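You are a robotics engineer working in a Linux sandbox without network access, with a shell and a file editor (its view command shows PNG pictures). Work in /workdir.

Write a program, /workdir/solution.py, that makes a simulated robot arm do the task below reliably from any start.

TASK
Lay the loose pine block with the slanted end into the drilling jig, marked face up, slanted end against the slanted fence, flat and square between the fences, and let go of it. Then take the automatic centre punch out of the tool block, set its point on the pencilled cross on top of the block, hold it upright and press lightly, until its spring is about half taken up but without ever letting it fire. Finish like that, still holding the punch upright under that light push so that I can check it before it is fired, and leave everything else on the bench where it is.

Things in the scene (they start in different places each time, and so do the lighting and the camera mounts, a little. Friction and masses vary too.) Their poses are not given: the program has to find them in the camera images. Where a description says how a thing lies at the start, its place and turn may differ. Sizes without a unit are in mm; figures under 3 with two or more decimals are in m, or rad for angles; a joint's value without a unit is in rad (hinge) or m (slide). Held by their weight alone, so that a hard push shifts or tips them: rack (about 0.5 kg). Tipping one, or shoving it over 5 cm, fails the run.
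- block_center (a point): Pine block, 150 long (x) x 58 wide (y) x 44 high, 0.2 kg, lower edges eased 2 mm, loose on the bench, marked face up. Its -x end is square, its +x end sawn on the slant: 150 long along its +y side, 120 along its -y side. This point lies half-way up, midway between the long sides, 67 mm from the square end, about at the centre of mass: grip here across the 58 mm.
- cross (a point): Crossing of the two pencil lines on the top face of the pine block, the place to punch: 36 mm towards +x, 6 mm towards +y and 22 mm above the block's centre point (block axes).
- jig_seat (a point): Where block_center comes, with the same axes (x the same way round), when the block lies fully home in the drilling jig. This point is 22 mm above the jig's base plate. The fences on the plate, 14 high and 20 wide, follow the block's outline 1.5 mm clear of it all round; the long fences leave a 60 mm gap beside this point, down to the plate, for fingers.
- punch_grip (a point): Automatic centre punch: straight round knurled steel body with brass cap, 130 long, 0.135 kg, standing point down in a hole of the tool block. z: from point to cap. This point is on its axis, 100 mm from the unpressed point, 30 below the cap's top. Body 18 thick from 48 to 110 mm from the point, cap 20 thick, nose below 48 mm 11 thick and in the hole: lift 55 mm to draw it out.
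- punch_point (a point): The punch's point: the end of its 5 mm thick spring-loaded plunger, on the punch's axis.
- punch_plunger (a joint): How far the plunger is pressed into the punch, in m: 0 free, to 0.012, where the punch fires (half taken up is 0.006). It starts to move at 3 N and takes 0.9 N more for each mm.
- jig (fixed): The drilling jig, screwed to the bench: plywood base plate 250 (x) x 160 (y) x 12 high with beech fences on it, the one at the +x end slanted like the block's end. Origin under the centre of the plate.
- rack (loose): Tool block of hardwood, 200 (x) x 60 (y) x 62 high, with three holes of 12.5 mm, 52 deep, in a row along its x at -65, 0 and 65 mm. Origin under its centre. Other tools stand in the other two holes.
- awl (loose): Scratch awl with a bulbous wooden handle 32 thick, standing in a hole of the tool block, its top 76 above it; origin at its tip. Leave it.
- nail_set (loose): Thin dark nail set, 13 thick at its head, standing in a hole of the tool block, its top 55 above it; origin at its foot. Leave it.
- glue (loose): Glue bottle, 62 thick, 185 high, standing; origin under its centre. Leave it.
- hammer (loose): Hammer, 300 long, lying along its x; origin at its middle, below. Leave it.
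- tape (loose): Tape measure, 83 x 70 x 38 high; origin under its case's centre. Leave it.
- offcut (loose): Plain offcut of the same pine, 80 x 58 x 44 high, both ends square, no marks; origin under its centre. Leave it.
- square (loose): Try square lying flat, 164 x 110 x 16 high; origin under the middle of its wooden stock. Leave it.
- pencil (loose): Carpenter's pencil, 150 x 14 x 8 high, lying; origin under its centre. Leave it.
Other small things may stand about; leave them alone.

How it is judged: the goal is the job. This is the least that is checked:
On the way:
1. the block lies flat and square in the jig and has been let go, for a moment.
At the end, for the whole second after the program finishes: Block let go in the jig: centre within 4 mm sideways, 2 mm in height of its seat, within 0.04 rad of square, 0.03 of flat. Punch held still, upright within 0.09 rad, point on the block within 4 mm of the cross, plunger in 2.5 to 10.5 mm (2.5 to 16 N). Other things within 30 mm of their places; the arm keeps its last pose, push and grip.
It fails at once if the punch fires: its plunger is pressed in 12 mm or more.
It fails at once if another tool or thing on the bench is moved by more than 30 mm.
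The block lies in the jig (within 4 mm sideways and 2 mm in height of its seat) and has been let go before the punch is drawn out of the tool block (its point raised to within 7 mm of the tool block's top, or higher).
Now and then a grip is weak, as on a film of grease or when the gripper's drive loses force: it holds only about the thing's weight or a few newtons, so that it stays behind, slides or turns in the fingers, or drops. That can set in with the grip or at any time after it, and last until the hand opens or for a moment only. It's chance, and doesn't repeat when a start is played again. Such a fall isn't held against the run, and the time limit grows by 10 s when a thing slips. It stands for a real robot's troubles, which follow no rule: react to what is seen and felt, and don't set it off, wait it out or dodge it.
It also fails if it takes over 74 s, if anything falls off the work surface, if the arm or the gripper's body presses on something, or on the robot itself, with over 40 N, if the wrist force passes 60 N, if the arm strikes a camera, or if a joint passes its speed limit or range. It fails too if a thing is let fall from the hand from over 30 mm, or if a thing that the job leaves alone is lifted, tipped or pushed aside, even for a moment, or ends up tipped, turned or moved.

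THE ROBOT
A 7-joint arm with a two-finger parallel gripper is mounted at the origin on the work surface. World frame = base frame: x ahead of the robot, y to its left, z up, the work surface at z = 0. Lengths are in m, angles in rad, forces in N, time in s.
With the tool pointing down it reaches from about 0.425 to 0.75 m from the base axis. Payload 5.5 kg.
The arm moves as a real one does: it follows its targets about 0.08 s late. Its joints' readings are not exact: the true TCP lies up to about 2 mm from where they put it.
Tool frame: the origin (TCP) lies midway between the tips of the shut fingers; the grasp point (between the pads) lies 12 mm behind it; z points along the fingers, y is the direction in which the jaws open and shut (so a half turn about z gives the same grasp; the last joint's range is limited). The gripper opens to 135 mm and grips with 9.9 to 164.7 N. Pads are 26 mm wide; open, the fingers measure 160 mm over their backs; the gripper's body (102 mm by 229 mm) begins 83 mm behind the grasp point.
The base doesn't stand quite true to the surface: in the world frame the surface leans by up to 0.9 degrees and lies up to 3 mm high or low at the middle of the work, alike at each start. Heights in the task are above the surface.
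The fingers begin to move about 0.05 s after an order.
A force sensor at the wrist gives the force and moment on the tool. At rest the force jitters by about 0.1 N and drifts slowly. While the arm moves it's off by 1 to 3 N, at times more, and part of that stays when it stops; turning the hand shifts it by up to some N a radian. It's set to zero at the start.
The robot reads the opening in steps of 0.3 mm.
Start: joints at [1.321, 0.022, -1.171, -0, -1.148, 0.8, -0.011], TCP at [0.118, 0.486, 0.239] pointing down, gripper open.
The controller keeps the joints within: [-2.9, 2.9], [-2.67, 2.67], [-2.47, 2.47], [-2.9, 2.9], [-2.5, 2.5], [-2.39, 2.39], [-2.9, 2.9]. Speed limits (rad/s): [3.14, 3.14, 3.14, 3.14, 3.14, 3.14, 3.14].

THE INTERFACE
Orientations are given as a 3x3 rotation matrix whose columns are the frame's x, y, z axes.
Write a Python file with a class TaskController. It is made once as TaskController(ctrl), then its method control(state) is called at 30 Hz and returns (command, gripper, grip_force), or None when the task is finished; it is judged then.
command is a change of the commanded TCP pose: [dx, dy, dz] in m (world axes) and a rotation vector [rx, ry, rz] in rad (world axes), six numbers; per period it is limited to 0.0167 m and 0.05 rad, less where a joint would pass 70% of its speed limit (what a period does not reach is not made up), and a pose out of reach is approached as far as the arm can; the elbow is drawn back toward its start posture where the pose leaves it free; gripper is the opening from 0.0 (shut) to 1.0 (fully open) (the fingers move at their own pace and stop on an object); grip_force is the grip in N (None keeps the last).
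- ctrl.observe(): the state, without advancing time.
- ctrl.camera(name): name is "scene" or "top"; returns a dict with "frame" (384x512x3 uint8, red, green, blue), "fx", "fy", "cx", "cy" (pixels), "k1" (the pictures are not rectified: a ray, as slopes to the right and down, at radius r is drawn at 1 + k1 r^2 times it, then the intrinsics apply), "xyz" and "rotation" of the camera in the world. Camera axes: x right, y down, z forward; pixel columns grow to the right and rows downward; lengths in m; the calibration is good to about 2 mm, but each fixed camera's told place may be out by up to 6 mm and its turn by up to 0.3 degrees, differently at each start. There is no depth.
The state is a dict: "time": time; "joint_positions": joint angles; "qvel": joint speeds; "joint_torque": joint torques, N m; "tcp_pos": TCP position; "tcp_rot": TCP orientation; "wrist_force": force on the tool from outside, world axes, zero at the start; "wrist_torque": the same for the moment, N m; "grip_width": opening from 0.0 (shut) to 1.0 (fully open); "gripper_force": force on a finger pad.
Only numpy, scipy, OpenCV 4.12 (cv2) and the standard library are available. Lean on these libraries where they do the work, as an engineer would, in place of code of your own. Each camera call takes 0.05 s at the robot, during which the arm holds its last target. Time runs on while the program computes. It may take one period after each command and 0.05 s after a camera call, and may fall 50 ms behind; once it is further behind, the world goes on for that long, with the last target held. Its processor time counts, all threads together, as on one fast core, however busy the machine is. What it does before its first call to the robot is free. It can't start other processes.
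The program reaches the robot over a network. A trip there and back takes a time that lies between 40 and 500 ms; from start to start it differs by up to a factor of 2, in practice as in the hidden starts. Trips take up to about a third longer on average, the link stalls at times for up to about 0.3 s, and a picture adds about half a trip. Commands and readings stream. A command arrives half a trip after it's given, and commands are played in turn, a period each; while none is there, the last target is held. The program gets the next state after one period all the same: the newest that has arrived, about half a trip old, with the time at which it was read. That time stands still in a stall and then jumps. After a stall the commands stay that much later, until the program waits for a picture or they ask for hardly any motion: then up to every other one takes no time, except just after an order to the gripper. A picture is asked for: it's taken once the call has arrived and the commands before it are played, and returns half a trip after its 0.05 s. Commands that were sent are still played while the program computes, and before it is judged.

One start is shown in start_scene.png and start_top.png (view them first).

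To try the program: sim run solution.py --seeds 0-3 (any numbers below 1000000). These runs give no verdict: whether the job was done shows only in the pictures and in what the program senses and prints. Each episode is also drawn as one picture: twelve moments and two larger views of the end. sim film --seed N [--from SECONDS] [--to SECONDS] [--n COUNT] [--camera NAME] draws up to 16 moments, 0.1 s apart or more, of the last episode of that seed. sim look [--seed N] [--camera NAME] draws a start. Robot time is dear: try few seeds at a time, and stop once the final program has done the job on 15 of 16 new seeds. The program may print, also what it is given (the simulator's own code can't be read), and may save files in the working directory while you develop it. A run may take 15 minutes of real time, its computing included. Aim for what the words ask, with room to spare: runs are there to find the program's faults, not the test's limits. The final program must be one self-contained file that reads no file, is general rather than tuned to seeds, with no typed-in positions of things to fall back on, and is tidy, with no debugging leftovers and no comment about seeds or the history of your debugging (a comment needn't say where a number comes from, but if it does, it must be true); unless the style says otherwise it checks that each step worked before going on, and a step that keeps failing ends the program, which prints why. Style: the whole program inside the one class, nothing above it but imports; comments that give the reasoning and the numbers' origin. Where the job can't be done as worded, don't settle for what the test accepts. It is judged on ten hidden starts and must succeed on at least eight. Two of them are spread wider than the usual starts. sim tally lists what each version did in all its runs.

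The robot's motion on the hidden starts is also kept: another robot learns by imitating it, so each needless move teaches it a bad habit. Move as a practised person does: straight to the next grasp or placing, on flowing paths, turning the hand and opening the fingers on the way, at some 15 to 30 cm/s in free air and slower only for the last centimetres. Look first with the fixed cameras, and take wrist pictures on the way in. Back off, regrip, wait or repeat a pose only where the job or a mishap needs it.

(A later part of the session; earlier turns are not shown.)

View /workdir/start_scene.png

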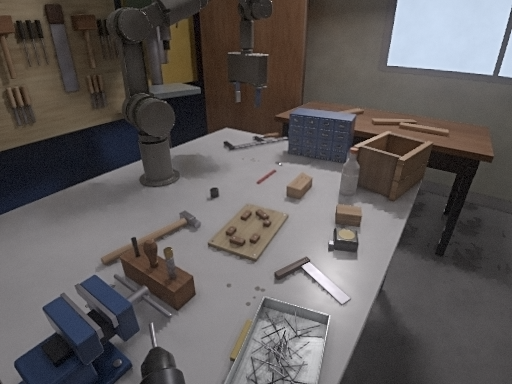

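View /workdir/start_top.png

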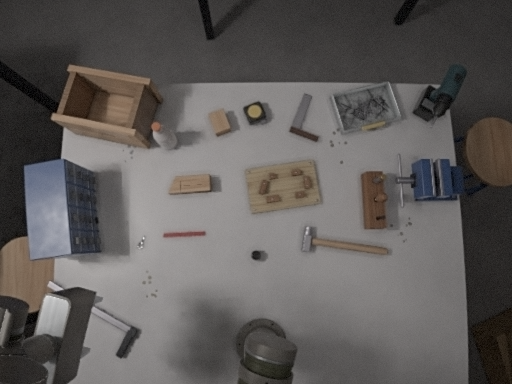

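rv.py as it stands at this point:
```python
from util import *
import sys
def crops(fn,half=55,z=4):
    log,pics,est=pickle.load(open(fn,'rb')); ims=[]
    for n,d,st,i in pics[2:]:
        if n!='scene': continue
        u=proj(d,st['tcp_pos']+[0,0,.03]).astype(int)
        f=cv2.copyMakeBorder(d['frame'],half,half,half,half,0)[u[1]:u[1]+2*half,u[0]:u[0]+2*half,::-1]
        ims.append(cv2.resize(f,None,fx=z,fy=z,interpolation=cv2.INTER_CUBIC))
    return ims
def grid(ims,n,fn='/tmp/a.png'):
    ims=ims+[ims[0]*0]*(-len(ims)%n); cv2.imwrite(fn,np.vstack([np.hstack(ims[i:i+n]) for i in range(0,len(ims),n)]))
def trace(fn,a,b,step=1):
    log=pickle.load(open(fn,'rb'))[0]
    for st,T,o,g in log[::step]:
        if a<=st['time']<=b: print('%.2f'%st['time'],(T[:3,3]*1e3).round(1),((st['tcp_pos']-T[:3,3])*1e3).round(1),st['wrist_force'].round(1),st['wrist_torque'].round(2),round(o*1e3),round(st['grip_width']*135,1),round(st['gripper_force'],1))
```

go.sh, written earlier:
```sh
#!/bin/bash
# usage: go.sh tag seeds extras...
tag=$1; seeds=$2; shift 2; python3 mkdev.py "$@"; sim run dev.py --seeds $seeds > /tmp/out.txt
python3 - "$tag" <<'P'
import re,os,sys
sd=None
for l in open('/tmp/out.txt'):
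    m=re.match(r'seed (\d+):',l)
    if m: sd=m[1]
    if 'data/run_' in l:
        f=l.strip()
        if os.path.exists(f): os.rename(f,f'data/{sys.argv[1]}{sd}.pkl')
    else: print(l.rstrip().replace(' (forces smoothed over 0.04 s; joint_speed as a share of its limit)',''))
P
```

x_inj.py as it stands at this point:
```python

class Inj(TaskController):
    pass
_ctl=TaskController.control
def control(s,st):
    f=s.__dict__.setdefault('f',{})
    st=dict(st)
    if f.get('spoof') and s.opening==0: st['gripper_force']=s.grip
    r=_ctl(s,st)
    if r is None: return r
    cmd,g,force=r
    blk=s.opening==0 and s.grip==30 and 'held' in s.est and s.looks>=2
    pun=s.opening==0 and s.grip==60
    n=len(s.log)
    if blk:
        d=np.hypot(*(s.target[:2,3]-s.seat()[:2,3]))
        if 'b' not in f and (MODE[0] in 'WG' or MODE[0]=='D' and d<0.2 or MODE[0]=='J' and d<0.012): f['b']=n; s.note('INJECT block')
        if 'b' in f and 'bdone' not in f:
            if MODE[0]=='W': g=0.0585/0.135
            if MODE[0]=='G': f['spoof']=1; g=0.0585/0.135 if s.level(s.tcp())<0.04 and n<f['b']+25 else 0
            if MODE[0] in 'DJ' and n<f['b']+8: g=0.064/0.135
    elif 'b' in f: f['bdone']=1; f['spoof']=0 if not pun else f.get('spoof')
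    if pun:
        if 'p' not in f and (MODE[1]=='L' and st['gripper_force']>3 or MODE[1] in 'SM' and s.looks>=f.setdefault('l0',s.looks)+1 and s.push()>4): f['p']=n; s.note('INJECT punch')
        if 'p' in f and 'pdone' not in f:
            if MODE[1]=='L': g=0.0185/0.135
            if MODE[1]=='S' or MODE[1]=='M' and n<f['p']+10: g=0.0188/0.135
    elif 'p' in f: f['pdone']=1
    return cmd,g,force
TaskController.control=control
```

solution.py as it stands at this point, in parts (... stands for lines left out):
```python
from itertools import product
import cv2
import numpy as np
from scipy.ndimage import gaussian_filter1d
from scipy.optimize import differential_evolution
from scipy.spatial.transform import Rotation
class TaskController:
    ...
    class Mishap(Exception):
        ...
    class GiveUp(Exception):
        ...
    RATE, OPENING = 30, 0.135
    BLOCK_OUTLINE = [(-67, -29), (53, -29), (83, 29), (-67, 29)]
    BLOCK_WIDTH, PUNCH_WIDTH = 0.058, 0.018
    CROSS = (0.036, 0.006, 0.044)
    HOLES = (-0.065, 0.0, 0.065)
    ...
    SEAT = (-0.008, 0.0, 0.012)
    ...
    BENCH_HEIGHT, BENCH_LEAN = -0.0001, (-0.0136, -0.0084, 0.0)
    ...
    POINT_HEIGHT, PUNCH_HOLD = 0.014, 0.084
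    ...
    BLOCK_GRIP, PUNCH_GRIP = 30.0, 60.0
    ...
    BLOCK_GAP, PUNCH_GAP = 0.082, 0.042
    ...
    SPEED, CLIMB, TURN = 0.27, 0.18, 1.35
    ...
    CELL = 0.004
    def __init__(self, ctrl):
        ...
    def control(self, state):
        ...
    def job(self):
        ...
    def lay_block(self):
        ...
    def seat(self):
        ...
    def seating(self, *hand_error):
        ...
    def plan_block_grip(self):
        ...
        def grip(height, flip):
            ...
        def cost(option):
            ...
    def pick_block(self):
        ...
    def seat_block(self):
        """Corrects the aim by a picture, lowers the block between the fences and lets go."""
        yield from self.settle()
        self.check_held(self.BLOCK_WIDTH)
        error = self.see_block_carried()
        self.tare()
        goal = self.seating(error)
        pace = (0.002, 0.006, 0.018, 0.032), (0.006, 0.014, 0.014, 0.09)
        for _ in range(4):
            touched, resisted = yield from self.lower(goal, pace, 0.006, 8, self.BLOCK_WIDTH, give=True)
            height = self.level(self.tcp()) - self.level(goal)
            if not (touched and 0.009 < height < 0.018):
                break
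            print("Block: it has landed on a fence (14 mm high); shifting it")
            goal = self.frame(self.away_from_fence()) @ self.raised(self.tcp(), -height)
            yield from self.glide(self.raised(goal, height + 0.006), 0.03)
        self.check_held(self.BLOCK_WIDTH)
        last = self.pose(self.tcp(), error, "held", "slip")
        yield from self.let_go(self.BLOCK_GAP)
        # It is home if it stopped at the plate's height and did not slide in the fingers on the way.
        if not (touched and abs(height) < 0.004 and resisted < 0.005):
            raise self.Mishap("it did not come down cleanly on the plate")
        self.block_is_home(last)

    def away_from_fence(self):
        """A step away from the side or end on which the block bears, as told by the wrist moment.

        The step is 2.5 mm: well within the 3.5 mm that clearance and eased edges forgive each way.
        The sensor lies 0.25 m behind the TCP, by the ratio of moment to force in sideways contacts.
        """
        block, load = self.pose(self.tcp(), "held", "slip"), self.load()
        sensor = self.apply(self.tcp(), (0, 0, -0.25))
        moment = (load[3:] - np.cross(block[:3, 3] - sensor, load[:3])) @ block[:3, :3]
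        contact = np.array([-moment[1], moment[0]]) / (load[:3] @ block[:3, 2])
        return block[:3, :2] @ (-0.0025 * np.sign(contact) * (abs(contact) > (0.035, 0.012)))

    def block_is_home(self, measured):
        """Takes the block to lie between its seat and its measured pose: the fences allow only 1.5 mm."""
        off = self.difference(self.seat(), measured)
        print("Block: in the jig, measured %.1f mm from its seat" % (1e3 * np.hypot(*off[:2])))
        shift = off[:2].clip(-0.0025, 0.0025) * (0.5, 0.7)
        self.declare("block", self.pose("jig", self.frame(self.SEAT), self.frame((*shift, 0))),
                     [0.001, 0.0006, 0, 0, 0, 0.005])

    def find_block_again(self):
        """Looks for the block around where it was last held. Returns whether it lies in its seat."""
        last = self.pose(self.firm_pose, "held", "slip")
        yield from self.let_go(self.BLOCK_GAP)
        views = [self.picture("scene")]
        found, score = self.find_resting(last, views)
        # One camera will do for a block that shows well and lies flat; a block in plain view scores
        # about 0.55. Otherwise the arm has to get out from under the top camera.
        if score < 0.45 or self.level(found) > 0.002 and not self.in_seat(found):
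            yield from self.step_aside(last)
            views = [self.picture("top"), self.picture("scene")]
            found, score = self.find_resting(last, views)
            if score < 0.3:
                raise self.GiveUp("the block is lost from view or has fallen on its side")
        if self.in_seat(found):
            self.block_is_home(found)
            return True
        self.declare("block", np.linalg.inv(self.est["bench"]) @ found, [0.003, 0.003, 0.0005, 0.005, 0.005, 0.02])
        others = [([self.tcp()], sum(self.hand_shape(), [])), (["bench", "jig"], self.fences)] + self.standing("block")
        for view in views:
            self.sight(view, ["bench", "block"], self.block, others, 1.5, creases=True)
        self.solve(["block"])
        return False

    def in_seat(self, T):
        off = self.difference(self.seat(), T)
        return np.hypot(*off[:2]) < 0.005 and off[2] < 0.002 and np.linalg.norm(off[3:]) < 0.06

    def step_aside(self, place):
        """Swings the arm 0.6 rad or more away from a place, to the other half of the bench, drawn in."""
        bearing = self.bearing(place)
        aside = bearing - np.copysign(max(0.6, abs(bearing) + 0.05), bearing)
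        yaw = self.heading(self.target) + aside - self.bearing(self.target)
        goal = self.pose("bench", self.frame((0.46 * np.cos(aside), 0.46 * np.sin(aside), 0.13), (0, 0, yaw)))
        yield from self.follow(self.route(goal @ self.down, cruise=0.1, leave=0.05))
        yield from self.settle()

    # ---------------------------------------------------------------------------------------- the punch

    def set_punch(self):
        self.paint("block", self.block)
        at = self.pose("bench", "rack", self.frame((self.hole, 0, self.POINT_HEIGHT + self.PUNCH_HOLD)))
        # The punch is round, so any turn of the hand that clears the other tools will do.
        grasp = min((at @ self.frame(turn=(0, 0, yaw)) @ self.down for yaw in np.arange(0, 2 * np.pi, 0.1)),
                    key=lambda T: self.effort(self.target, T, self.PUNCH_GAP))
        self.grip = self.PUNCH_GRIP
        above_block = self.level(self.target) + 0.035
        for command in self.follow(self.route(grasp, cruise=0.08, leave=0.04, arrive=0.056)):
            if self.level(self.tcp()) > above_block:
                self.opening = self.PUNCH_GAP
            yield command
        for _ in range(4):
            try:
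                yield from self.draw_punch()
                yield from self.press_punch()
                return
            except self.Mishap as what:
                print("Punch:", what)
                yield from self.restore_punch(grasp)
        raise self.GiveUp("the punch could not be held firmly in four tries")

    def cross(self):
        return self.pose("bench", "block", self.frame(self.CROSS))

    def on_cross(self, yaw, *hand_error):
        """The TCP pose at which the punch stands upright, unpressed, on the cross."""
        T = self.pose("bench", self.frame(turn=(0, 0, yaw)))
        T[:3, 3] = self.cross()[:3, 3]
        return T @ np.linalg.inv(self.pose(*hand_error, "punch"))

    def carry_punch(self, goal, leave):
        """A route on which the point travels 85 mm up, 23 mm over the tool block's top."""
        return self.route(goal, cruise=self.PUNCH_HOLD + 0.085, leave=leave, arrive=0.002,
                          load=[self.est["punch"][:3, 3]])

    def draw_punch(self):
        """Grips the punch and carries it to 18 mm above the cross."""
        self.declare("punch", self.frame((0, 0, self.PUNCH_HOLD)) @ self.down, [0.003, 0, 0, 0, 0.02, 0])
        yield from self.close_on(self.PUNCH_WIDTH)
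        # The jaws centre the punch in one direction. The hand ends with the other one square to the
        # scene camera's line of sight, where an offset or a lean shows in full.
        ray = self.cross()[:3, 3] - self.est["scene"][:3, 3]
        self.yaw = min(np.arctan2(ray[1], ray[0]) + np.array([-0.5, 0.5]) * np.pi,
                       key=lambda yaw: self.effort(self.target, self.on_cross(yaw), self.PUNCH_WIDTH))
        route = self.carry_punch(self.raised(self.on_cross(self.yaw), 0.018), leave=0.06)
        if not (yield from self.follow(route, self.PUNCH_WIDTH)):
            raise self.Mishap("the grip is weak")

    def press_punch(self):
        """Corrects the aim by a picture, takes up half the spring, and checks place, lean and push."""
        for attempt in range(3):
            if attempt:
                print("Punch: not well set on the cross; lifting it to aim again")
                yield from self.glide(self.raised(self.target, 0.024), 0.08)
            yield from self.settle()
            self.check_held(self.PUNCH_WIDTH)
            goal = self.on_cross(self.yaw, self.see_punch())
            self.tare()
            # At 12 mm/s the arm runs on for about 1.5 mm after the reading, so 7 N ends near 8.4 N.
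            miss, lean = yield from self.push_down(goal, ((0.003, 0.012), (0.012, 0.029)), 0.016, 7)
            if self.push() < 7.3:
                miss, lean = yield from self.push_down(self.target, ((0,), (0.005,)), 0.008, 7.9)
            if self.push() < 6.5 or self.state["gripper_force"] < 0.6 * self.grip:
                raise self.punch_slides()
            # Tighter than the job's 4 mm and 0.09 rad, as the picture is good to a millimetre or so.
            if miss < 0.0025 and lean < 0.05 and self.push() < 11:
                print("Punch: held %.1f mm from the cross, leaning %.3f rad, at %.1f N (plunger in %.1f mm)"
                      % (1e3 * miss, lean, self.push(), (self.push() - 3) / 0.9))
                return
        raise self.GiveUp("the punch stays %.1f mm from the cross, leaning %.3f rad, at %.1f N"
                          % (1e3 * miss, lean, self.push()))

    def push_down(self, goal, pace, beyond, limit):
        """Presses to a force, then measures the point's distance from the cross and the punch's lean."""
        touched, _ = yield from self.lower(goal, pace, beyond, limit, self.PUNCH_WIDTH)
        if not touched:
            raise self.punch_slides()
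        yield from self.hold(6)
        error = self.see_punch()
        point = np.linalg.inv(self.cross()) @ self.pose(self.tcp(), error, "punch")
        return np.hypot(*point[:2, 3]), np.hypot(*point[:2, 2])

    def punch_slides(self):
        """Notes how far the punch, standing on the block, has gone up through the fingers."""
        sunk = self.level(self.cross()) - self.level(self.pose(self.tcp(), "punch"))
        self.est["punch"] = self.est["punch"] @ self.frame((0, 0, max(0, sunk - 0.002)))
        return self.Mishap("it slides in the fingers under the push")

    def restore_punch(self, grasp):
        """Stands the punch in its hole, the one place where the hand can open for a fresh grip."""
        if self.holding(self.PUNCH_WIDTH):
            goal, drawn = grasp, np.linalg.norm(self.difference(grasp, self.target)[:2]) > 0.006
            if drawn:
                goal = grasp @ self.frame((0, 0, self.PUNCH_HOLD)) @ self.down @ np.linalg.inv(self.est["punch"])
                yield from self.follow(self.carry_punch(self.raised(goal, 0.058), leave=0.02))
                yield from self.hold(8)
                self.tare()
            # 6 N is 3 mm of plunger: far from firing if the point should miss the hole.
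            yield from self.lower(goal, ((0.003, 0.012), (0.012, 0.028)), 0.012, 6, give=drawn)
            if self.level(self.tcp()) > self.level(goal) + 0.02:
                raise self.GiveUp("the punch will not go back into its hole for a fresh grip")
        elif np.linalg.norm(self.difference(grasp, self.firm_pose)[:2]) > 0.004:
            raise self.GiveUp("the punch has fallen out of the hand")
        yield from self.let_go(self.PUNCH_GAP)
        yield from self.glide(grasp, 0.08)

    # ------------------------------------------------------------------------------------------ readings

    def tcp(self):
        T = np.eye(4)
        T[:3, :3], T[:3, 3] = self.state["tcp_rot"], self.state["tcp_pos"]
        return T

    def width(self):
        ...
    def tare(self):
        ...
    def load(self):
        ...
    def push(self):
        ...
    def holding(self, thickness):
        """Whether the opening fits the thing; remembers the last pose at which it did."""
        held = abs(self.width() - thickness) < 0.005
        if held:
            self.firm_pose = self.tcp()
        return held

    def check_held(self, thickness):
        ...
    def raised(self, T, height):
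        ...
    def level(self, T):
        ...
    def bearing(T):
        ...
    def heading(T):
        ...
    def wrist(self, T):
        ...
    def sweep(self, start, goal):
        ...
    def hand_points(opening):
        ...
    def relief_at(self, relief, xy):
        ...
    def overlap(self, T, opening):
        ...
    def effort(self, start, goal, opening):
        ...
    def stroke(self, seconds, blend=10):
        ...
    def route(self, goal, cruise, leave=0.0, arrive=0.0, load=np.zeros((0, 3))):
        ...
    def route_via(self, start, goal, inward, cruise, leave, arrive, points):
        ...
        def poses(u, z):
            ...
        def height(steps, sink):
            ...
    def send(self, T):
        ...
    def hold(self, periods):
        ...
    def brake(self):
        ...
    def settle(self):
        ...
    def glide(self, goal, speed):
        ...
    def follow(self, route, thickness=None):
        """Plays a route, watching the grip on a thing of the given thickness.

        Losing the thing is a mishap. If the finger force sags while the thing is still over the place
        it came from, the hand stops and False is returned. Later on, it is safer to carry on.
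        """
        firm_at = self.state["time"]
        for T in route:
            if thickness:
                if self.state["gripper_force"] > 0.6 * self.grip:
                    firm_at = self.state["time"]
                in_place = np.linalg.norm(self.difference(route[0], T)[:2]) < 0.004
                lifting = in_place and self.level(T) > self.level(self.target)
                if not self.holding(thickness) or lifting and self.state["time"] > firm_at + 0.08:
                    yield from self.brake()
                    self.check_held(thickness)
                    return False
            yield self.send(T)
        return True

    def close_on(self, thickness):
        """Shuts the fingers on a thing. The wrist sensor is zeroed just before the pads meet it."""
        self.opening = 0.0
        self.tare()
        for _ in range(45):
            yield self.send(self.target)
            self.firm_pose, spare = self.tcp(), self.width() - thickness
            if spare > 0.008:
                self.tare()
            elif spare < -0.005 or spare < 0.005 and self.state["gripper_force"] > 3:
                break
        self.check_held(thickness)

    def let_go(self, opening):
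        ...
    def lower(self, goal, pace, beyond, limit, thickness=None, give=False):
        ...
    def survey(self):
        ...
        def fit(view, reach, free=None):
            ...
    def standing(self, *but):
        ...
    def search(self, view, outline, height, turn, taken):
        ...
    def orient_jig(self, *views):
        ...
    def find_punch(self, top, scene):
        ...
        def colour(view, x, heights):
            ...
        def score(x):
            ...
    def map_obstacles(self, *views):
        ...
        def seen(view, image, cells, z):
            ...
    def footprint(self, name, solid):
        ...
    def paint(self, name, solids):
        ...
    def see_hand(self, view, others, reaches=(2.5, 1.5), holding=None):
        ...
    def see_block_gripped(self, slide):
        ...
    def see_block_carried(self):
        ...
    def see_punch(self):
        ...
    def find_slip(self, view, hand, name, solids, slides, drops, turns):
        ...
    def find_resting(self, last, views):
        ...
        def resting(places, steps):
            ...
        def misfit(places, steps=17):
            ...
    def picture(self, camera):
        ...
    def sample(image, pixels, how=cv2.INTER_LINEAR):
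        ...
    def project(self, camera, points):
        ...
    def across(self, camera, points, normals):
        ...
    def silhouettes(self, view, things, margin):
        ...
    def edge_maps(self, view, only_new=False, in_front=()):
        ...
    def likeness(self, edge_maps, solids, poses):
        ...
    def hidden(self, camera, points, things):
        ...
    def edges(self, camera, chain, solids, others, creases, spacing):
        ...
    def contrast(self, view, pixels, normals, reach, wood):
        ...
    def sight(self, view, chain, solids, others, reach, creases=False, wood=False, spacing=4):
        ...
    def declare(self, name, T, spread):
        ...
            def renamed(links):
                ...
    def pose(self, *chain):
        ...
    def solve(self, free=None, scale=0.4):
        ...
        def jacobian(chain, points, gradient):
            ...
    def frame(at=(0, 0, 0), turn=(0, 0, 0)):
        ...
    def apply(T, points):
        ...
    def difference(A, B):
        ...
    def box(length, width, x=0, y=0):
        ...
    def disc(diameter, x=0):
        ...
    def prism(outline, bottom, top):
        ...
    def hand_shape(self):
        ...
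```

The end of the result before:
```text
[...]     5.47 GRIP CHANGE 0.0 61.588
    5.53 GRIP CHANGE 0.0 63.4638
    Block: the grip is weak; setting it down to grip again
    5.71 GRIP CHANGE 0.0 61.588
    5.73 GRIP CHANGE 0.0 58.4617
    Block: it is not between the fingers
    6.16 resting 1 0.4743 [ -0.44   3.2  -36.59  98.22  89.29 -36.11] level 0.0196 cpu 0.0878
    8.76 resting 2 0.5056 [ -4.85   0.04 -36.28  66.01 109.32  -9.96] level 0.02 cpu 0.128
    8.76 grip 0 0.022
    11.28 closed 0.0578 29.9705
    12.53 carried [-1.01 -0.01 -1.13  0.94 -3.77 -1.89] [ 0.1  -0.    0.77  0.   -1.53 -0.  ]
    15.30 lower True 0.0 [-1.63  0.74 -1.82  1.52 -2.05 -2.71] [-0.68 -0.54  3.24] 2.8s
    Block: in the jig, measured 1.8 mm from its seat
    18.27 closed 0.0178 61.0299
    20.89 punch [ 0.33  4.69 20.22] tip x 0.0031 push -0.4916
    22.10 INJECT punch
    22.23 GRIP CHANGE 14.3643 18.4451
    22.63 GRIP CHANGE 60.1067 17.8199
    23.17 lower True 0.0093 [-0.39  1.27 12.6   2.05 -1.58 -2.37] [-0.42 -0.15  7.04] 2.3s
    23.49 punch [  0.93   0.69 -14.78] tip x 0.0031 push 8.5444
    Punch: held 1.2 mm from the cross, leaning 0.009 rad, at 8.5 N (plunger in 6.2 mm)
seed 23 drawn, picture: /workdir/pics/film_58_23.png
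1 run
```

```bash
cd /workdir && sim film --seed 22 --from 25 --to 34 --n 12; python3 -c "
from rv import *
trace('data/i22.pkl',25,33.7,5)"
```

```text
picture: /workdir/pics/part_1_22.png
25.00 [568.3  36.5 141.5] [0.2 0.8 2.7] [-0.7  0.1  2.5] [ 0.    0.13 -0.02] 0 17.8 60.0
25.16 [568.3  36.4 139.5] [0.3 0.9 3. ] [-1.1  0.3  3.8] [-0.04  0.16 -0.03] 0 17.8 60.0
25.33 [568.3  36.5 137.5] [0.4 0.5 2.9] [-0.1 -0.1  3.1] [-0.02  0.03 -0.01] 0 18.8 1.2
25.49 [568.4  36.6 135.5] [-0.1  0.2  2.6] [0.1 0.5 0.2] [ 0.03  0.04 -0.02] 0 18.8 0.1
25.67 [568.5  36.6 133.5] [-0.1  0.2  2.2] [-0.6  0.3 -0.1] [ 0.02  0.05 -0.02] 0 18.8 0.1
25.83 [568.4  36.6 131.5] [0.2 0.2 2.3] [-0.3  0.4  0.5] [ 0.    0.04 -0.01] 0 18.8 0.0
26.00 [568.5  36.5 129.5] [0.  0.3 2.4] [-0.5  0.2 -0. ] [ 0.01  0.04 -0.01] 0 18.8 0.0
26.17 [568.5  36.5 127.5] [0.2 0.4 2.6] [-0.3  0.5  0.6] [ 0.01  0.05 -0.01] 0 18.8 0.0
26.34 [568.4  36.4 125.5] [0.2 0.4 2.7] [ 0.   0.6 -0.2] [0.02 0.03 0.  ] 0 18.8 0.0
26.51 [568.4  36.5 131.9] [ 0.1  0.3 -6. ] [-0.4  0.3 -0.3] [ 0.02  0.05 -0.  ] 0 18.8 0.0
26.68 [567.7  37.1 157.8] [  2.7  -0.2 -28.2] [ 0.9  1.1 -1.4] [ 0.02 -0.01 -0.  ] 0 18.8 0.0
26.83 [551.4  47.2 172.4] [ 18.  -10.3 -19. ] [ 2.5 -0.4  0.8] [ 0.05 -0.15 -0.02] 0 18.8 0.0
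27.00 [513.1  73.4 172.2] [ 39.  -27.2   0.3] [2.1 0.7 4.4] [-0.11 -0.13 -0.03] 0 18.8 0.0
27.18 [476.2 103.3 171.5] [ 34.9 -29.3   2.5] [-0.6  2.1  1.5] [-0.    0.05 -0.01] 0 18.8 0.0
27.33 [444.1 134.9 170.8] [ 32.1 -32.    2.8] [ 2.5  1.2 -1.8] [ 0.    0.06 -0.02] 0 18.8 0.0
27.50 [416.6 168.2 170.1] [ 27.4 -33.2   2.9] [ 0.4 -0.2  0.6] [-0.01  0.04  0.  ] 0 18.8 0.0
27.67 [393.8 203.3 169.5] [ 22.7 -34.7   2.9] [-0.4  1.4  1.1] [-0.01  0.04 -0.01] 0 18.8 0.0
27.83 [375.8 240.1 168.8] [ 18.  -36.2   3. ] [-1.4 -1.  -1.4] [-0.01  0.03 -0.02] 0 18.8 0.0
28.00 [362.5 278.2 168.2] [ 10.8 -39.    2.8] [-1.  -1.7 -1.7] [-0.01  0.08 -0.02] 0 18.8 0.0
28.17 [356.4 303.5 164.7] [  5.1 -25.8   5. ] [-0.8 -1.   1.6] [ 0.13  0.   -0.02] 0 18.8 0.0
28.33 [356.  306.3 146.5] [-0.7 -3.9 19.3] [-2.7  0.3 -1.2] [ 0.08  0.15 -0.01] 0 18.8 0.0
28.50 [356.  306.2 140.7] [-1.   0.5 10.1] [-0.8  1.3 -0.2] [ 0.03 -0.03 -0.01] 0 18.8 0.0
28.60 [356.  306.2 140.7] [-1.   0.7  3.1] [ 0.1 -0.5 -1.6] [ 0.01  0.01 -0.  ] 0 18.8 0.0
28.83 [356.  306.2 139.1] [-0.6  0.9  2.8] [ 0.2 -0.5 -0.1] [ 0.   -0.01 -0.01] 0 18.8 0.0
29.00 [356.1 306.1 134.4] [-0.1  0.5  5.9] [ 0.4 -0.4  0.5] [ 0.   -0.01  0.  ] 0 18.8 0.0
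29.17 [356.1 305.8 129.8] [-0.1  0.8  5.9] [-0.5 -0.6  0.1] [ 0.01 -0.01 -0.01] 0 18.8 0.0
29.32 [356.2 305.7 125.1] [-0.2  0.7  6. ] [-0.4 -0.7  1. ] [-0.03  0.04 -0.01] 0 18.8 0.0
29.50 [356.3 305.7 120.4] [-0.4  0.6  5.3] [-0.8 -0.9 -0.1] [ 0.01 -0.01 -0.02] 0 18.8 0.0
29.67 [356.4 305.6 115.8] [-0.3  0.8  5.4] [ 0.3 -0.6 -1. ] [ 0.01  0.   -0.01] 0 18.8 0.0
29.70 [356.4 305.5 112.9] [-0.3  0.9  7.4] [0.5 0.  0.3] [-0.01 -0.   -0.02] 0 18.8 0.0
30.00 [356.4 305.4 108.2] [-0.4  1.   6.6] [-0.1 -0.4  0.6] [ 0.02 -0.02 -0.02] 0 18.8 0.0
30.17 [356.4 305.3 103.9] [-0.3  1.2  7.4] [-0.1 -0.2  0.9] [0.02 0.01 0.  ] 0 18.8 0.0
30.33 [356.6 305.2  99.2] [-0.6  1.1  7.1] [ 0.  -0.1  0.3] [ 0.02 -0.   -0.01] 0 18.8 0.0
30.50 [356.5 305.3  94.6] [-0.2  0.6  7.2] [ 0.1 -0.5  0.4] [ 0.    0.   -0.01] 0 18.8 0.0
30.67 [356.3 305.4  91. ] [0.3 0.2 6.3] [-0.3 -0.6  0.2] [ 0.01 -0.01 -0.01] 0 18.8 0.0
30.82 [356.3 305.4  88.1] [0.3 0.1 5.2] [-0.1  0.   0. ] [ 0.   -0.01 -0.01] 0 18.8 0.0
30.99 [356.4 305.4  85.7] [0.2 0.1 4.3] [-0.5 -0.6  0.4] [ 0.01 -0.02  0.  ] 0 18.8 0.0
31.17 [356.4 305.4  83.7] [0.3 0.2 3.6] [-0.  -0.8  0.3] [ 0.01 -0.   -0.02] 0 18.8 0.0
31.32 [356.4 305.3  81.7] [0.2 0.3 3.6] [ 0.2 -0.3  0.4] [ 0.   -0.01  0.  ] 0 18.8 0.0
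31.50 [356.5 305.3  79.7] [0.2 0.3 3.5] [ 0.  -0.6  0.5] [ 0.    0.   -0.02] 0 18.8 0.0
31.67 [356.5 305.2  77.7] [0.1 0.3 3.5] [ 0.  -0.2  0.2] [-0.   -0.02 -0.01] 0 18.8 0.0
31.82 [356.5 305.2  75.7] [0.1 0.4 3.6] [ 0.5 -0.5  0.1] [-0.01  0.   -0.02] 0 18.8 0.0
31.99 [356.5 305.1  73.7] [0.1 0.4 3.6] [ 0.  -0.2 -0.1] [ 0.01 -0.   -0.01] 0 18.8 0.0
32.17 [356.6 305.1  71.7] [0.  0.5 3.5] [0.5 0.1 0.2] [ 0.02  0.   -0.02] 0 18.8 0.0
32.33 [356.6 305.   69.7] [0.  0.5 3.5] [ 0.2 -0.8  0.1] [ 0.01 -0.01 -0.02] 0 18.8 0.0
32.50 [356.6 305.   68.5] [-0.   0.5  2.7] [-0.2 -0.3  0.6] [ 0.01 -0.01 -0.01] 42 18.8 0.0
32.67 [356.6 305.   68.5] [-0.1  0.5  0.7] [-0.1 -0.7  0.2] [-0.   -0.   -0.01] 42 19.1 0.0
32.83 [356.7 304.8  75. ] [ 0.2  0.6 -6. ] [-0.  -0.1  0.6] [ 0.   -0.01 -0.02] 42 39.7 0.0
33.00 [356.8 304.2  87.9] [  0.2   1.  -18.9] [-0.1 -0.4  0.4] [ 0.01 -0.01 -0.02] 42 41.9 0.0
33.17 [356.8 303.9  96.8] [  1.    1.4 -20.5] [-0.7 -0.1 -1.3] [-0.01  0.03 -0.02] 42 41.9 0.0
33.33 [356.8 303.9  96.9] [ 0.4  0.4 -5.6] [0.3 0.1 0.7] [ 0.01  0.   -0.  ] 0 41.9 0.0
33.50 [356.8 303.9  96.9] [ 0.6  0.4 -0.4] [ 0.2 -0.5  0. ] [ 0.01 -0.01 -0.02] 0 33.8 0.0
33.67 [356.8 303.9  96.9] [0.3 0.2 0. ] [-0.3 -0.5  0.4] [ 0.   -0.01 -0.01] 42 4.4 0.0
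```

View /workdir/pics/part_1_22.png

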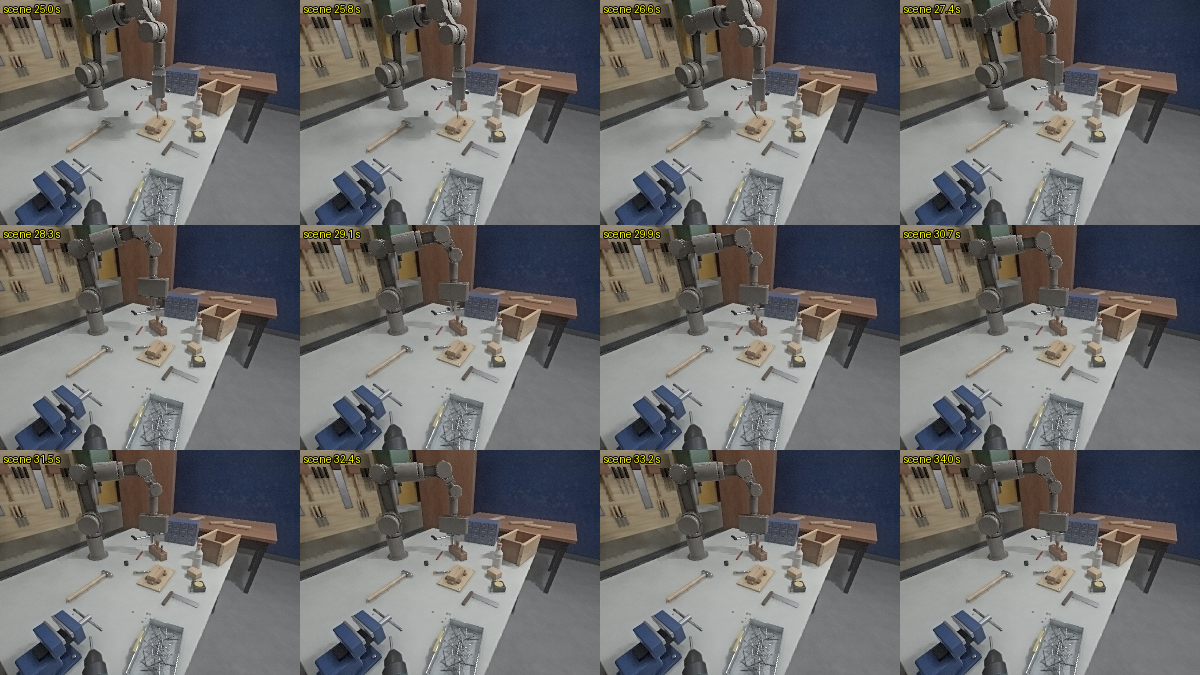

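```bash
cd /workdir && python3 - <<'E'
s=open('solution.py').read()
def rep(a,b):
    global s
    assert s.count(a)==1,a
    s=s.replace(a,b)
a=s.index("        for _ in range(4):\n            try:\n                yield from self.draw_punch()")
b=s.index("    # ------------------------------------------------------------------------------------------ readings")
s=s[:a]+'''        for _ in range(4):
            grasp = self.target
            try:
                yield from self.draw_punch()
                yield from self.press_punch()
                return
            except self.Mishap as what:
                print("Punch:", what)
                yield from self.restore_punch(grasp)
        raise self.GiveUp("the punch could not be held firmly in four tries")

    def cross(self):
        return self.pose("bench", "block", self.frame(self.CROSS))

    def upright(self, place, yaw, *hand_error):
        """The TCP pose at which the punch stands upright with its unpressed point at a place."""
        T = self.pose("bench", self.frame(turn=(0, 0, yaw)))
        T[:3, 3] = place[:3, 3]
        return T @ np.linalg.inv(self.pose(*hand_error, "punch"))

    def punch_route(self, place, above, leave):
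        """A route to above a place. The point travels 85 mm up, 23 mm over the tool block's top.

        The jaws centre the punch in one direction. The hand ends with the other one square to the scene
        camera's line of sight, where an offset or a lean shows in full.
        """
        ray = place[:3, 3] - self.est["scene"][:3, 3]
        self.yaw = min(np.arctan2(ray[1], ray[0]) + np.array([-0.5, 0.5]) * np.pi,
                       key=lambda yaw: self.effort(self.target, self.upright(place, yaw), self.PUNCH_WIDTH))
        return self.route(self.raised(self.upright(place, self.yaw), above), cruise=self.PUNCH_HOLD + 0.085,
                          leave=leave, arrive=0.002, load=[self.est["punch"][:3, 3]])

    def draw_punch(self):
        """Grips the punch and carries it to 18 mm above the cross."""
        self.declare("punch", self.frame((0, 0, self.PUNCH_HOLD)) @ self.down, [0.003, 0, 0, 0, 0.02, 0])
        yield from self.close_on(self.PUNCH_WIDTH)
        if not (yield from self.follow(self.punch_route(self.cross(), 0.018, leave=0.06), self.PUNCH_WIDTH)):
            raise self.Mishap("the grip is weak")

    def press_punch(self):
        """Corrects the aim by a picture, takes up half the spring, and checks place, lean and push."""
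        for attempt in range(3):
            if attempt:
                print("Punch: not well set on the cross; lifting it to aim again")
                yield from self.glide(self.raised(self.target, 0.024), 0.08)
            yield from self.settle()
            self.check_held(self.PUNCH_WIDTH)
            error = self.see_punch()
            self.tare()
            # At 12 mm/s the arm runs on for about 1.5 mm after the reading, so 7 N ends near 8.4 N.
            goal, pace = self.upright(self.cross(), self.yaw, error), ((0.003, 0.012), (0.012, 0.029))
            miss, lean = yield from self.push_down(goal, pace, 0.016, 7)
            if self.push() < 7.3:
                miss, lean = yield from self.push_down(self.target, ((0,), (0.005,)), 0.008, 7.9)
            if self.push() < 6.5 or self.state["gripper_force"] < 0.6 * self.grip:
                raise self.Mishap("the grip does not hold the push")
            # Tighter than the job's 4 mm and 0.09 rad, as the picture is good to a millimetre or so.
            if miss < 0.0025 and lean < 0.05 and self.push() < 11:
                print("Punch: held %.1f mm from the cross, leaning %.3f rad, at %.1f N (plunger in %.1f mm)"
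                      % (1e3 * miss, lean, self.push(), (self.push() - 3) / 0.9))
                return
        raise self.GiveUp("the punch stays %.1f mm from the cross, leaning %.3f rad, at %.1f N"
                          % (1e3 * miss, lean, self.push()))

    def push_down(self, goal, pace, beyond, limit):
        """Presses to a force, then measures the point's distance from the cross and the punch's lean."""
        touched, _ = yield from self.lower(goal, pace, beyond, limit, self.PUNCH_WIDTH)
        if not touched:
            raise self.Mishap("it slides in the fingers under the push")
        yield from self.hold(6)
        error = self.see_punch()
        point = np.linalg.inv(self.cross()) @ self.pose(self.tcp(), error, "punch")
        return np.hypot(*point[:2, 3]), np.hypot(*point[:2, 2])

    def restore_punch(self, grasp):
        """Stands the punch in its hole, the one place where the hand can open, and readies a fresh grip."""
        goal, drawn = grasp, np.linalg.norm(self.difference(grasp, self.firm_pose)[:2]) > 0.006
        if drawn and self.holding(self.PUNCH_WIDTH):
            # The hole is under the place where the pads met the punch, however it has turned between them.
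            between = self.apply(self.est["punch"], (0, 0, self.PUNCH_HOLD + 0.012))[0]
            hole = grasp @ self.frame((between, 0, self.PUNCH_HOLD))
            yield from self.follow(self.punch_route(hole, 0.062, leave=0.03))
            yield from self.settle()
            error = self.see_punch()
            self.tare()
            goal = self.upright(hole, self.yaw, error)
            grasp = self.pose("bench", self.frame((0, 0, self.PUNCH_HOLD), (0, 0, self.yaw)), self.down)
            grasp[:3, 3] = self.raised(hole, self.PUNCH_HOLD)[:3, 3]
        if self.holding(self.PUNCH_WIDTH):
            # It may have slid some 20 mm up the fingers. 6 N is far from firing, should it miss the hole.
            yield from self.lower(goal, ((0.003, 0.012), (0.012, 0.028)), 0.022 if drawn else 0.004, 6, give=drawn)
            if self.level(self.tcp()) > self.level(goal) + 0.02:
                raise self.GiveUp("the punch will not go back into its hole for a fresh grip")
        elif drawn:
            raise self.GiveUp("the punch has fallen out of the hand")
        yield from self.let_go(self.PUNCH_GAP)
        yield from self.glide(grasp, 0.08)

'''+s[b:]
rep('''            grasp = self.pose("bench", self.frame((0, 0, self.PUNCH_HOLD), (0, 0, self.yaw)), self.down)
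''','''            grasp = self.pose("bench", self.frame(turn=(0, 0, self.yaw)), self.down)
''')
rep('''        """Whether the opening fits the thing; remembers the last pose at which it did."""
        held = abs(self.width() - thickness) < 0.005
''','''        """Whether the thing still keeps the fingers apart; remembers the last pose at which it did."""
        held = self.width() > thickness - 0.005
''')
rep('''                break
        self.check_held(thickness)

    def let_go''','''                break
        if abs(spare) > 0.005:
            raise self.Mishap("the fingers do not close on it")

    def let_go''')
open('solution.py','w').write(s)
x=open('x_inj.py').read()
x=x.replace("g=0.0188/0.135","g=0.01858/0.135").replace("or MODE[0]=='J' and d<0.012)","or MODE[0]=='J' and d<0.012 or MODE[0]=='E' and d<0.01 and s.level(s.tcp())<0.036)").replace("in 'DJ' and","in 'DJE' and")
open('x_inj.py','w').write(x)
E
for m in "ES 24" "DS 25"; do set -- $m; echo "MODE='$1'" > x_mode.py; ./go.sh i $2 x_slip.py x_inj.py x_mode.py; done; sim tally | tail -3
```

```text
seed 24: ran (29.81 s, 0.88 s of it while the program computed)
  peaks: {'wrist_N': 17.79, 'joint_speed': 0.43}
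  printed:
    0.26 grip 0 0.016
    3.25 closed 0.0578 29.9933
    5.46 carried [-4.98  0.   -0.88 -0.29  3.59  1.51] [-0.03  0.    0.69 -0.   -0.99  0.  ]
    6.95 INJECT block
    7.08 GRIP CHANGE 0.0 58.4617
    7.12 GRIP CHANGE 0.0 61.2754
    7.18 GRIP CHANGE 0.0 63.4638
    7.38 GRIP CHANGE 0.0 59.7122
    7.42 lower True 0.0 [-0.13 -0.48 -2.94  0.1  -1.17 -0.48] [-2.16  0.16  9.19] 2.0s
    Block: in the jig, measured 0.5 mm from its seat
    10.32 closed 0.0178 60.0246
    12.85 punch [ 0.33  2.48 18.56] tip x 0.0005 push -1.9256
    14.32 INJECT punch
    14.47 GRIP CHANGE 22.4399 18.1325
    15.47 lower False 0.0155 [-0.47 -0.15 15.36  0.59 -1.5  -0.28] [0.28 0.79 5.1 ] 2.6s
    Punch: it slides in the fingers under the push
    17.95 punch [-354.43  -58.17   22.26] tip x 0.0015 push -0.3413
    22.17 lower True 0.0 [-0.51  0.01 12.76  0.28 -2.35  0.16] [-0.08  0.85  5.35] 4.2s
    23.33 closed 0.0178 60.1209
    26.05 punch [ 0.36  1.55 18.84] tip x -0.0001 push -0.8385
    28.03 lower True 0.0052 [-0.48  0.4   8.29  0.55 -2.04 -0.97] [-0.61 -0.46  7.63] 2.0s
    28.36 punch [ 1.63 -1.12 -9.12] tip x -0.0006 push 8.4939
    Punch: held 2.0 mm from the cross, leaning 0.002 rad, at 8.5 N (plunger in 6.1 mm)
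seed 24 drawn, picture: /workdir/pics/film_59_24.png
1 run
seed 25: ran (33.72 s, 1.25 s of it while the program computed)
  peaks: {'wrist_N': 10.27, 'joint_speed': 0.41}
  printed:
    0.28 grip 0 0.016
    2.93 closed 0.0578 29.6779
    4.77 INJECT block
    4.93 GRIP CHANGE 0.0 60.0249
    4.97 GRIP CHANGE 0.0 61.9006
    5.00 GRIP CHANGE 0.0 63.1512
    5.20 GRIP CHANGE 0.0 61.588
    5.22 GRIP CHANGE 0.0 58.4617
    5.26 GRIP CHANGE 0.0 53.147
    5.30 GRIP CHANGE 0.0 45.3313
    5.33 GRIP CHANGE 0.0 38.7661
    5.38 GRIP CHANGE 0.0 30.6377
    5.40 GRIP CHANGE 0.0 25.6356
    5.44 GRIP CHANGE 0.0 17.1946
    Block: it is not between the fingers
    5.90 resting 1 0.5492 [ 42.1   59.75 -60.52   4.96  -7.18 107.68] level 0.0 cpu 0.0956
    5.90 grip 0 0.022
    7.88 closed 0.0578 29.994
    10.38 carried [-1.96  0.04 -0.23  0.64 -8.42  0.89] [-0.25  0.    0.62  0.   -5.82 -0.  ]
    12.45 lower True 0.0 [ 0.14 -0.05 -2.09  0.11 -0.89 -0.79] [-0.2   0.69  3.11] 2.1s
    Block: in the jig, measured 0.1 mm from its seat
    15.18 closed 0.0178 61.0507
    17.70 punch [-0.03  2.35 20.87] tip x 0.0014 push -1.3071
    18.91 INJECT punch
    19.07 GRIP CHANGE 13.307 18.4451
    19.15 lower True 0.0049 [-0.31  0.52  3.5  -0.61 -0.53 -0.58] [0.15 0.2  7.15] 1.4s
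    19.50 punch [ 0.54  0.14 -5.24] tip x 0.0015 push 7.0458
    20.68 lower True 0.0044 [-0.78  0.76  4.44 -0.13 -1.04 -0.74] [ 0.11 -0.04  8.12] 1.2s
    21.06 punch [  0.71   0.11 -10.56] tip x 0.0015 push 7.2601
    Punch: the grip does not hold the push
    23.34 punch [-255.01  169.71   21.74] tip x 0.0015 push 0.0763
    26.57 lower True 0.0 [-0.76 -0.09  4.3   0.23 -1.86  0.3 ] [-0.94 -0.25  6.48] 3.2s
    27.39 closed 0.0184 4.8622
    29.97 punch [ 0.38  0.85 20.06] tip x 0.0001 push -1.249
    31.88 lower True 0.0061 [ 0.04  0.31  6.54  0.36 -1.48 -0.57] [0.07 0.25 7.03] 1.9s
    32.25 punch [ 0.05 -0.2  -8.61] tip x 0.0002 push 8.6498
    Punch: held 0.2 mm from the cross, leaning 0.005 rad, at 8.6 N (plunger in 6.3 mm)
seed 25 drawn, picture: /workdir/pics/film_60_25.png
1 run
version 14, dev.py: 1 runs, on seeds 24; peak wrist force 18 N, highest fall 2 mm, largest shift of a thing to be left alone 1 mm
version 15, dev.py: 1 runs, on seeds 25; peak wrist force 10 N, highest fall 33 mm, largest shift of a thing to be left alone 0 mm
The program as it stands hasn't run.
```

```bash
cd /workdir && python3 - <<'E'
s=open('solution.py').read()
def rep(a,b):
    global s
    assert s.count(a)==1,a
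    s=s.replace(a,b)
rep("""            elif spare < -0.005 or spare < 0.005 and self.state["gripper_force"] > 3:
                break
        if abs(spare) > 0.005:""","""            elif spare < -0.003 or spare < 0.003 and self.state["gripper_force"] > 3:
                break
        if abs(spare) > 0.003:""")
open('solution.py','w').write(s)
E
cat > x_inj2.py <<'E'
_lower=TaskController.lower
def lower(s,goal,pace,beyond,limit,thickness=None,give=False):
    if limit==7 and not hasattr(s,'_a'): s._a=1; goal=goal@s.frame((0.005,0,0))
    r=yield from _lower(s,goal,pace,beyond,limit,thickness,give)
    if give and thickness and not hasattr(s,'_r'): s._r=1; return r[0],1
    return r
TaskController.lower=lower
E
./go.sh i 26,29 x_slip.py x_inj2.py
```

```text
seed 26: ran (30.44 s, 1.25 s of it while the program computed)
  peaks: {'wrist_N': 9.05, 'joint_speed': 0.54}
  printed:
    0.26 grip 0 0.016
    5.13 closed 0.0578 29.8123
    7.95 carried [-3.55  0.01 -0.82 -0.7  -5.76  0.31] [ 0.07 -0.    0.12 -0.    0.93  0.  ]
    10.31 lower True 0.0 [ 0.35  0.14 -0.17 -0.01 -1.03  0.16] [-0.71 -2.25  4.65] 2.4s
    Block: it did not come down cleanly on the plate
    10.68 resting 1 0.4768 [-20.74  -8.36  14.14  -0.08  -0.87   7.22] level 0.026 cpu 0.1021
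    13.27 resting 2 0.5304 [ 2.8   2.44  0.16 -0.09 -0.87 17.75] level 0.012 cpu 0.136
    Block: in the jig, measured 3.7 mm from its seat
    17.23 closed 0.0178 60.0204
    17.42 GRIP CHANGE 44.8581 17.8199
    Punch: the grip is weak
    19.62 lower False 0.0045 [ 0.18  0.1   3.14 -0.06 -0.93  0.25] [-0.09  0.24  3.73] 2.0s
    20.36 closed 0.0178 60.1233
    23.56 punch [-0.83  1.57 20.65] tip x 0.0007 push -1.7588
    25.32 lower True 0.0048 [-0.37  0.04  6.51 -0.05 -2.11 -0.41] [0.69 0.11 7.01] 1.8s
    25.70 punch [-1.2   4.04 -8.71] tip x 0.0009 push 8.0828
    Punch: not well set on the cross; lifting it to aim again
    26.68 punch [-1.26  4.15 13.36] tip x 0.001 push -0.0351
    28.61 lower True 0.005 [-0.41  0.15  7.11 -0.2  -2.1  -0.64] [-0.88  1.51  7.24] 1.9s
    28.99 punch [-0.28 -0.   -9.  ] tip x 0.001 push 8.3344
    Punch: held 0.3 mm from the cross, leaning 0.002 rad, at 8.3 N (plunger in 5.9 mm)
seed 29: ran (21.24 s, 0.97 s of it while the program computed)
  peaks: {'wrist_N': 19.91, 'joint_speed': 0.59}
  printed:
    0.23 grip 0 0.016
    3.47 closed 0.0578 29.9985
    6.66 carried [-1.57  0.01 -0.73 -0.1   3.58  0.69] [-0.01 -0.   -1.16  0.    3.66  0.  ]
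    7.82 lower True 0.0012 [ -0.33   1.09 -11.34  -2.37  -1.47  -0.03] [-4.61  2.28 10.24] 1.2s
    Block: it has landed on a fence (14 mm high); shifting it
    10.78 lower True 0.0022 [-0.22 -0.04  1.03 -0.05 -1.91 -0.29] [-0.84  1.22  3.52] 2.5s
    Block: in the jig, measured 4.7 mm from its seat
    13.35 closed 0.02 4.2723
    15.60 punch [-0.45  1.06 20.14] tip x 0.0001 push -2.7003
    17.00 lower True 0.0046 [-0.31  0.14  2.35  0.68 -1.18 -0.52] [-0.59  0.83  7.59] 1.4s
    17.33 punch [-3.07  3.06 -3.88] tip x 0.0004 push 8.2531
    Punch: not well set on the cross; lifting it to aim again
    18.06 punch [-3.35  1.76 18.52] tip x 0.0005 push 0.1031
    19.49 lower True 0.0049 [-0.44  0.66  3.3  -1.59  0.75 -1.81] [-0.63 -0.37  7.14] 1.4s
    19.82 punch [ 0.9   0.74 -4.15] tip x 0.0005 push 8.2768
    Punch: held 1.2 mm from the cross, leaning 0.002 rad, at 8.3 N (plunger in 5.9 mm)
seed 26 drawn, picture: /workdir/pics/film_62_26.png
seed 29 drawn, picture: /workdir/pics/film_62_29.png
2 run
```

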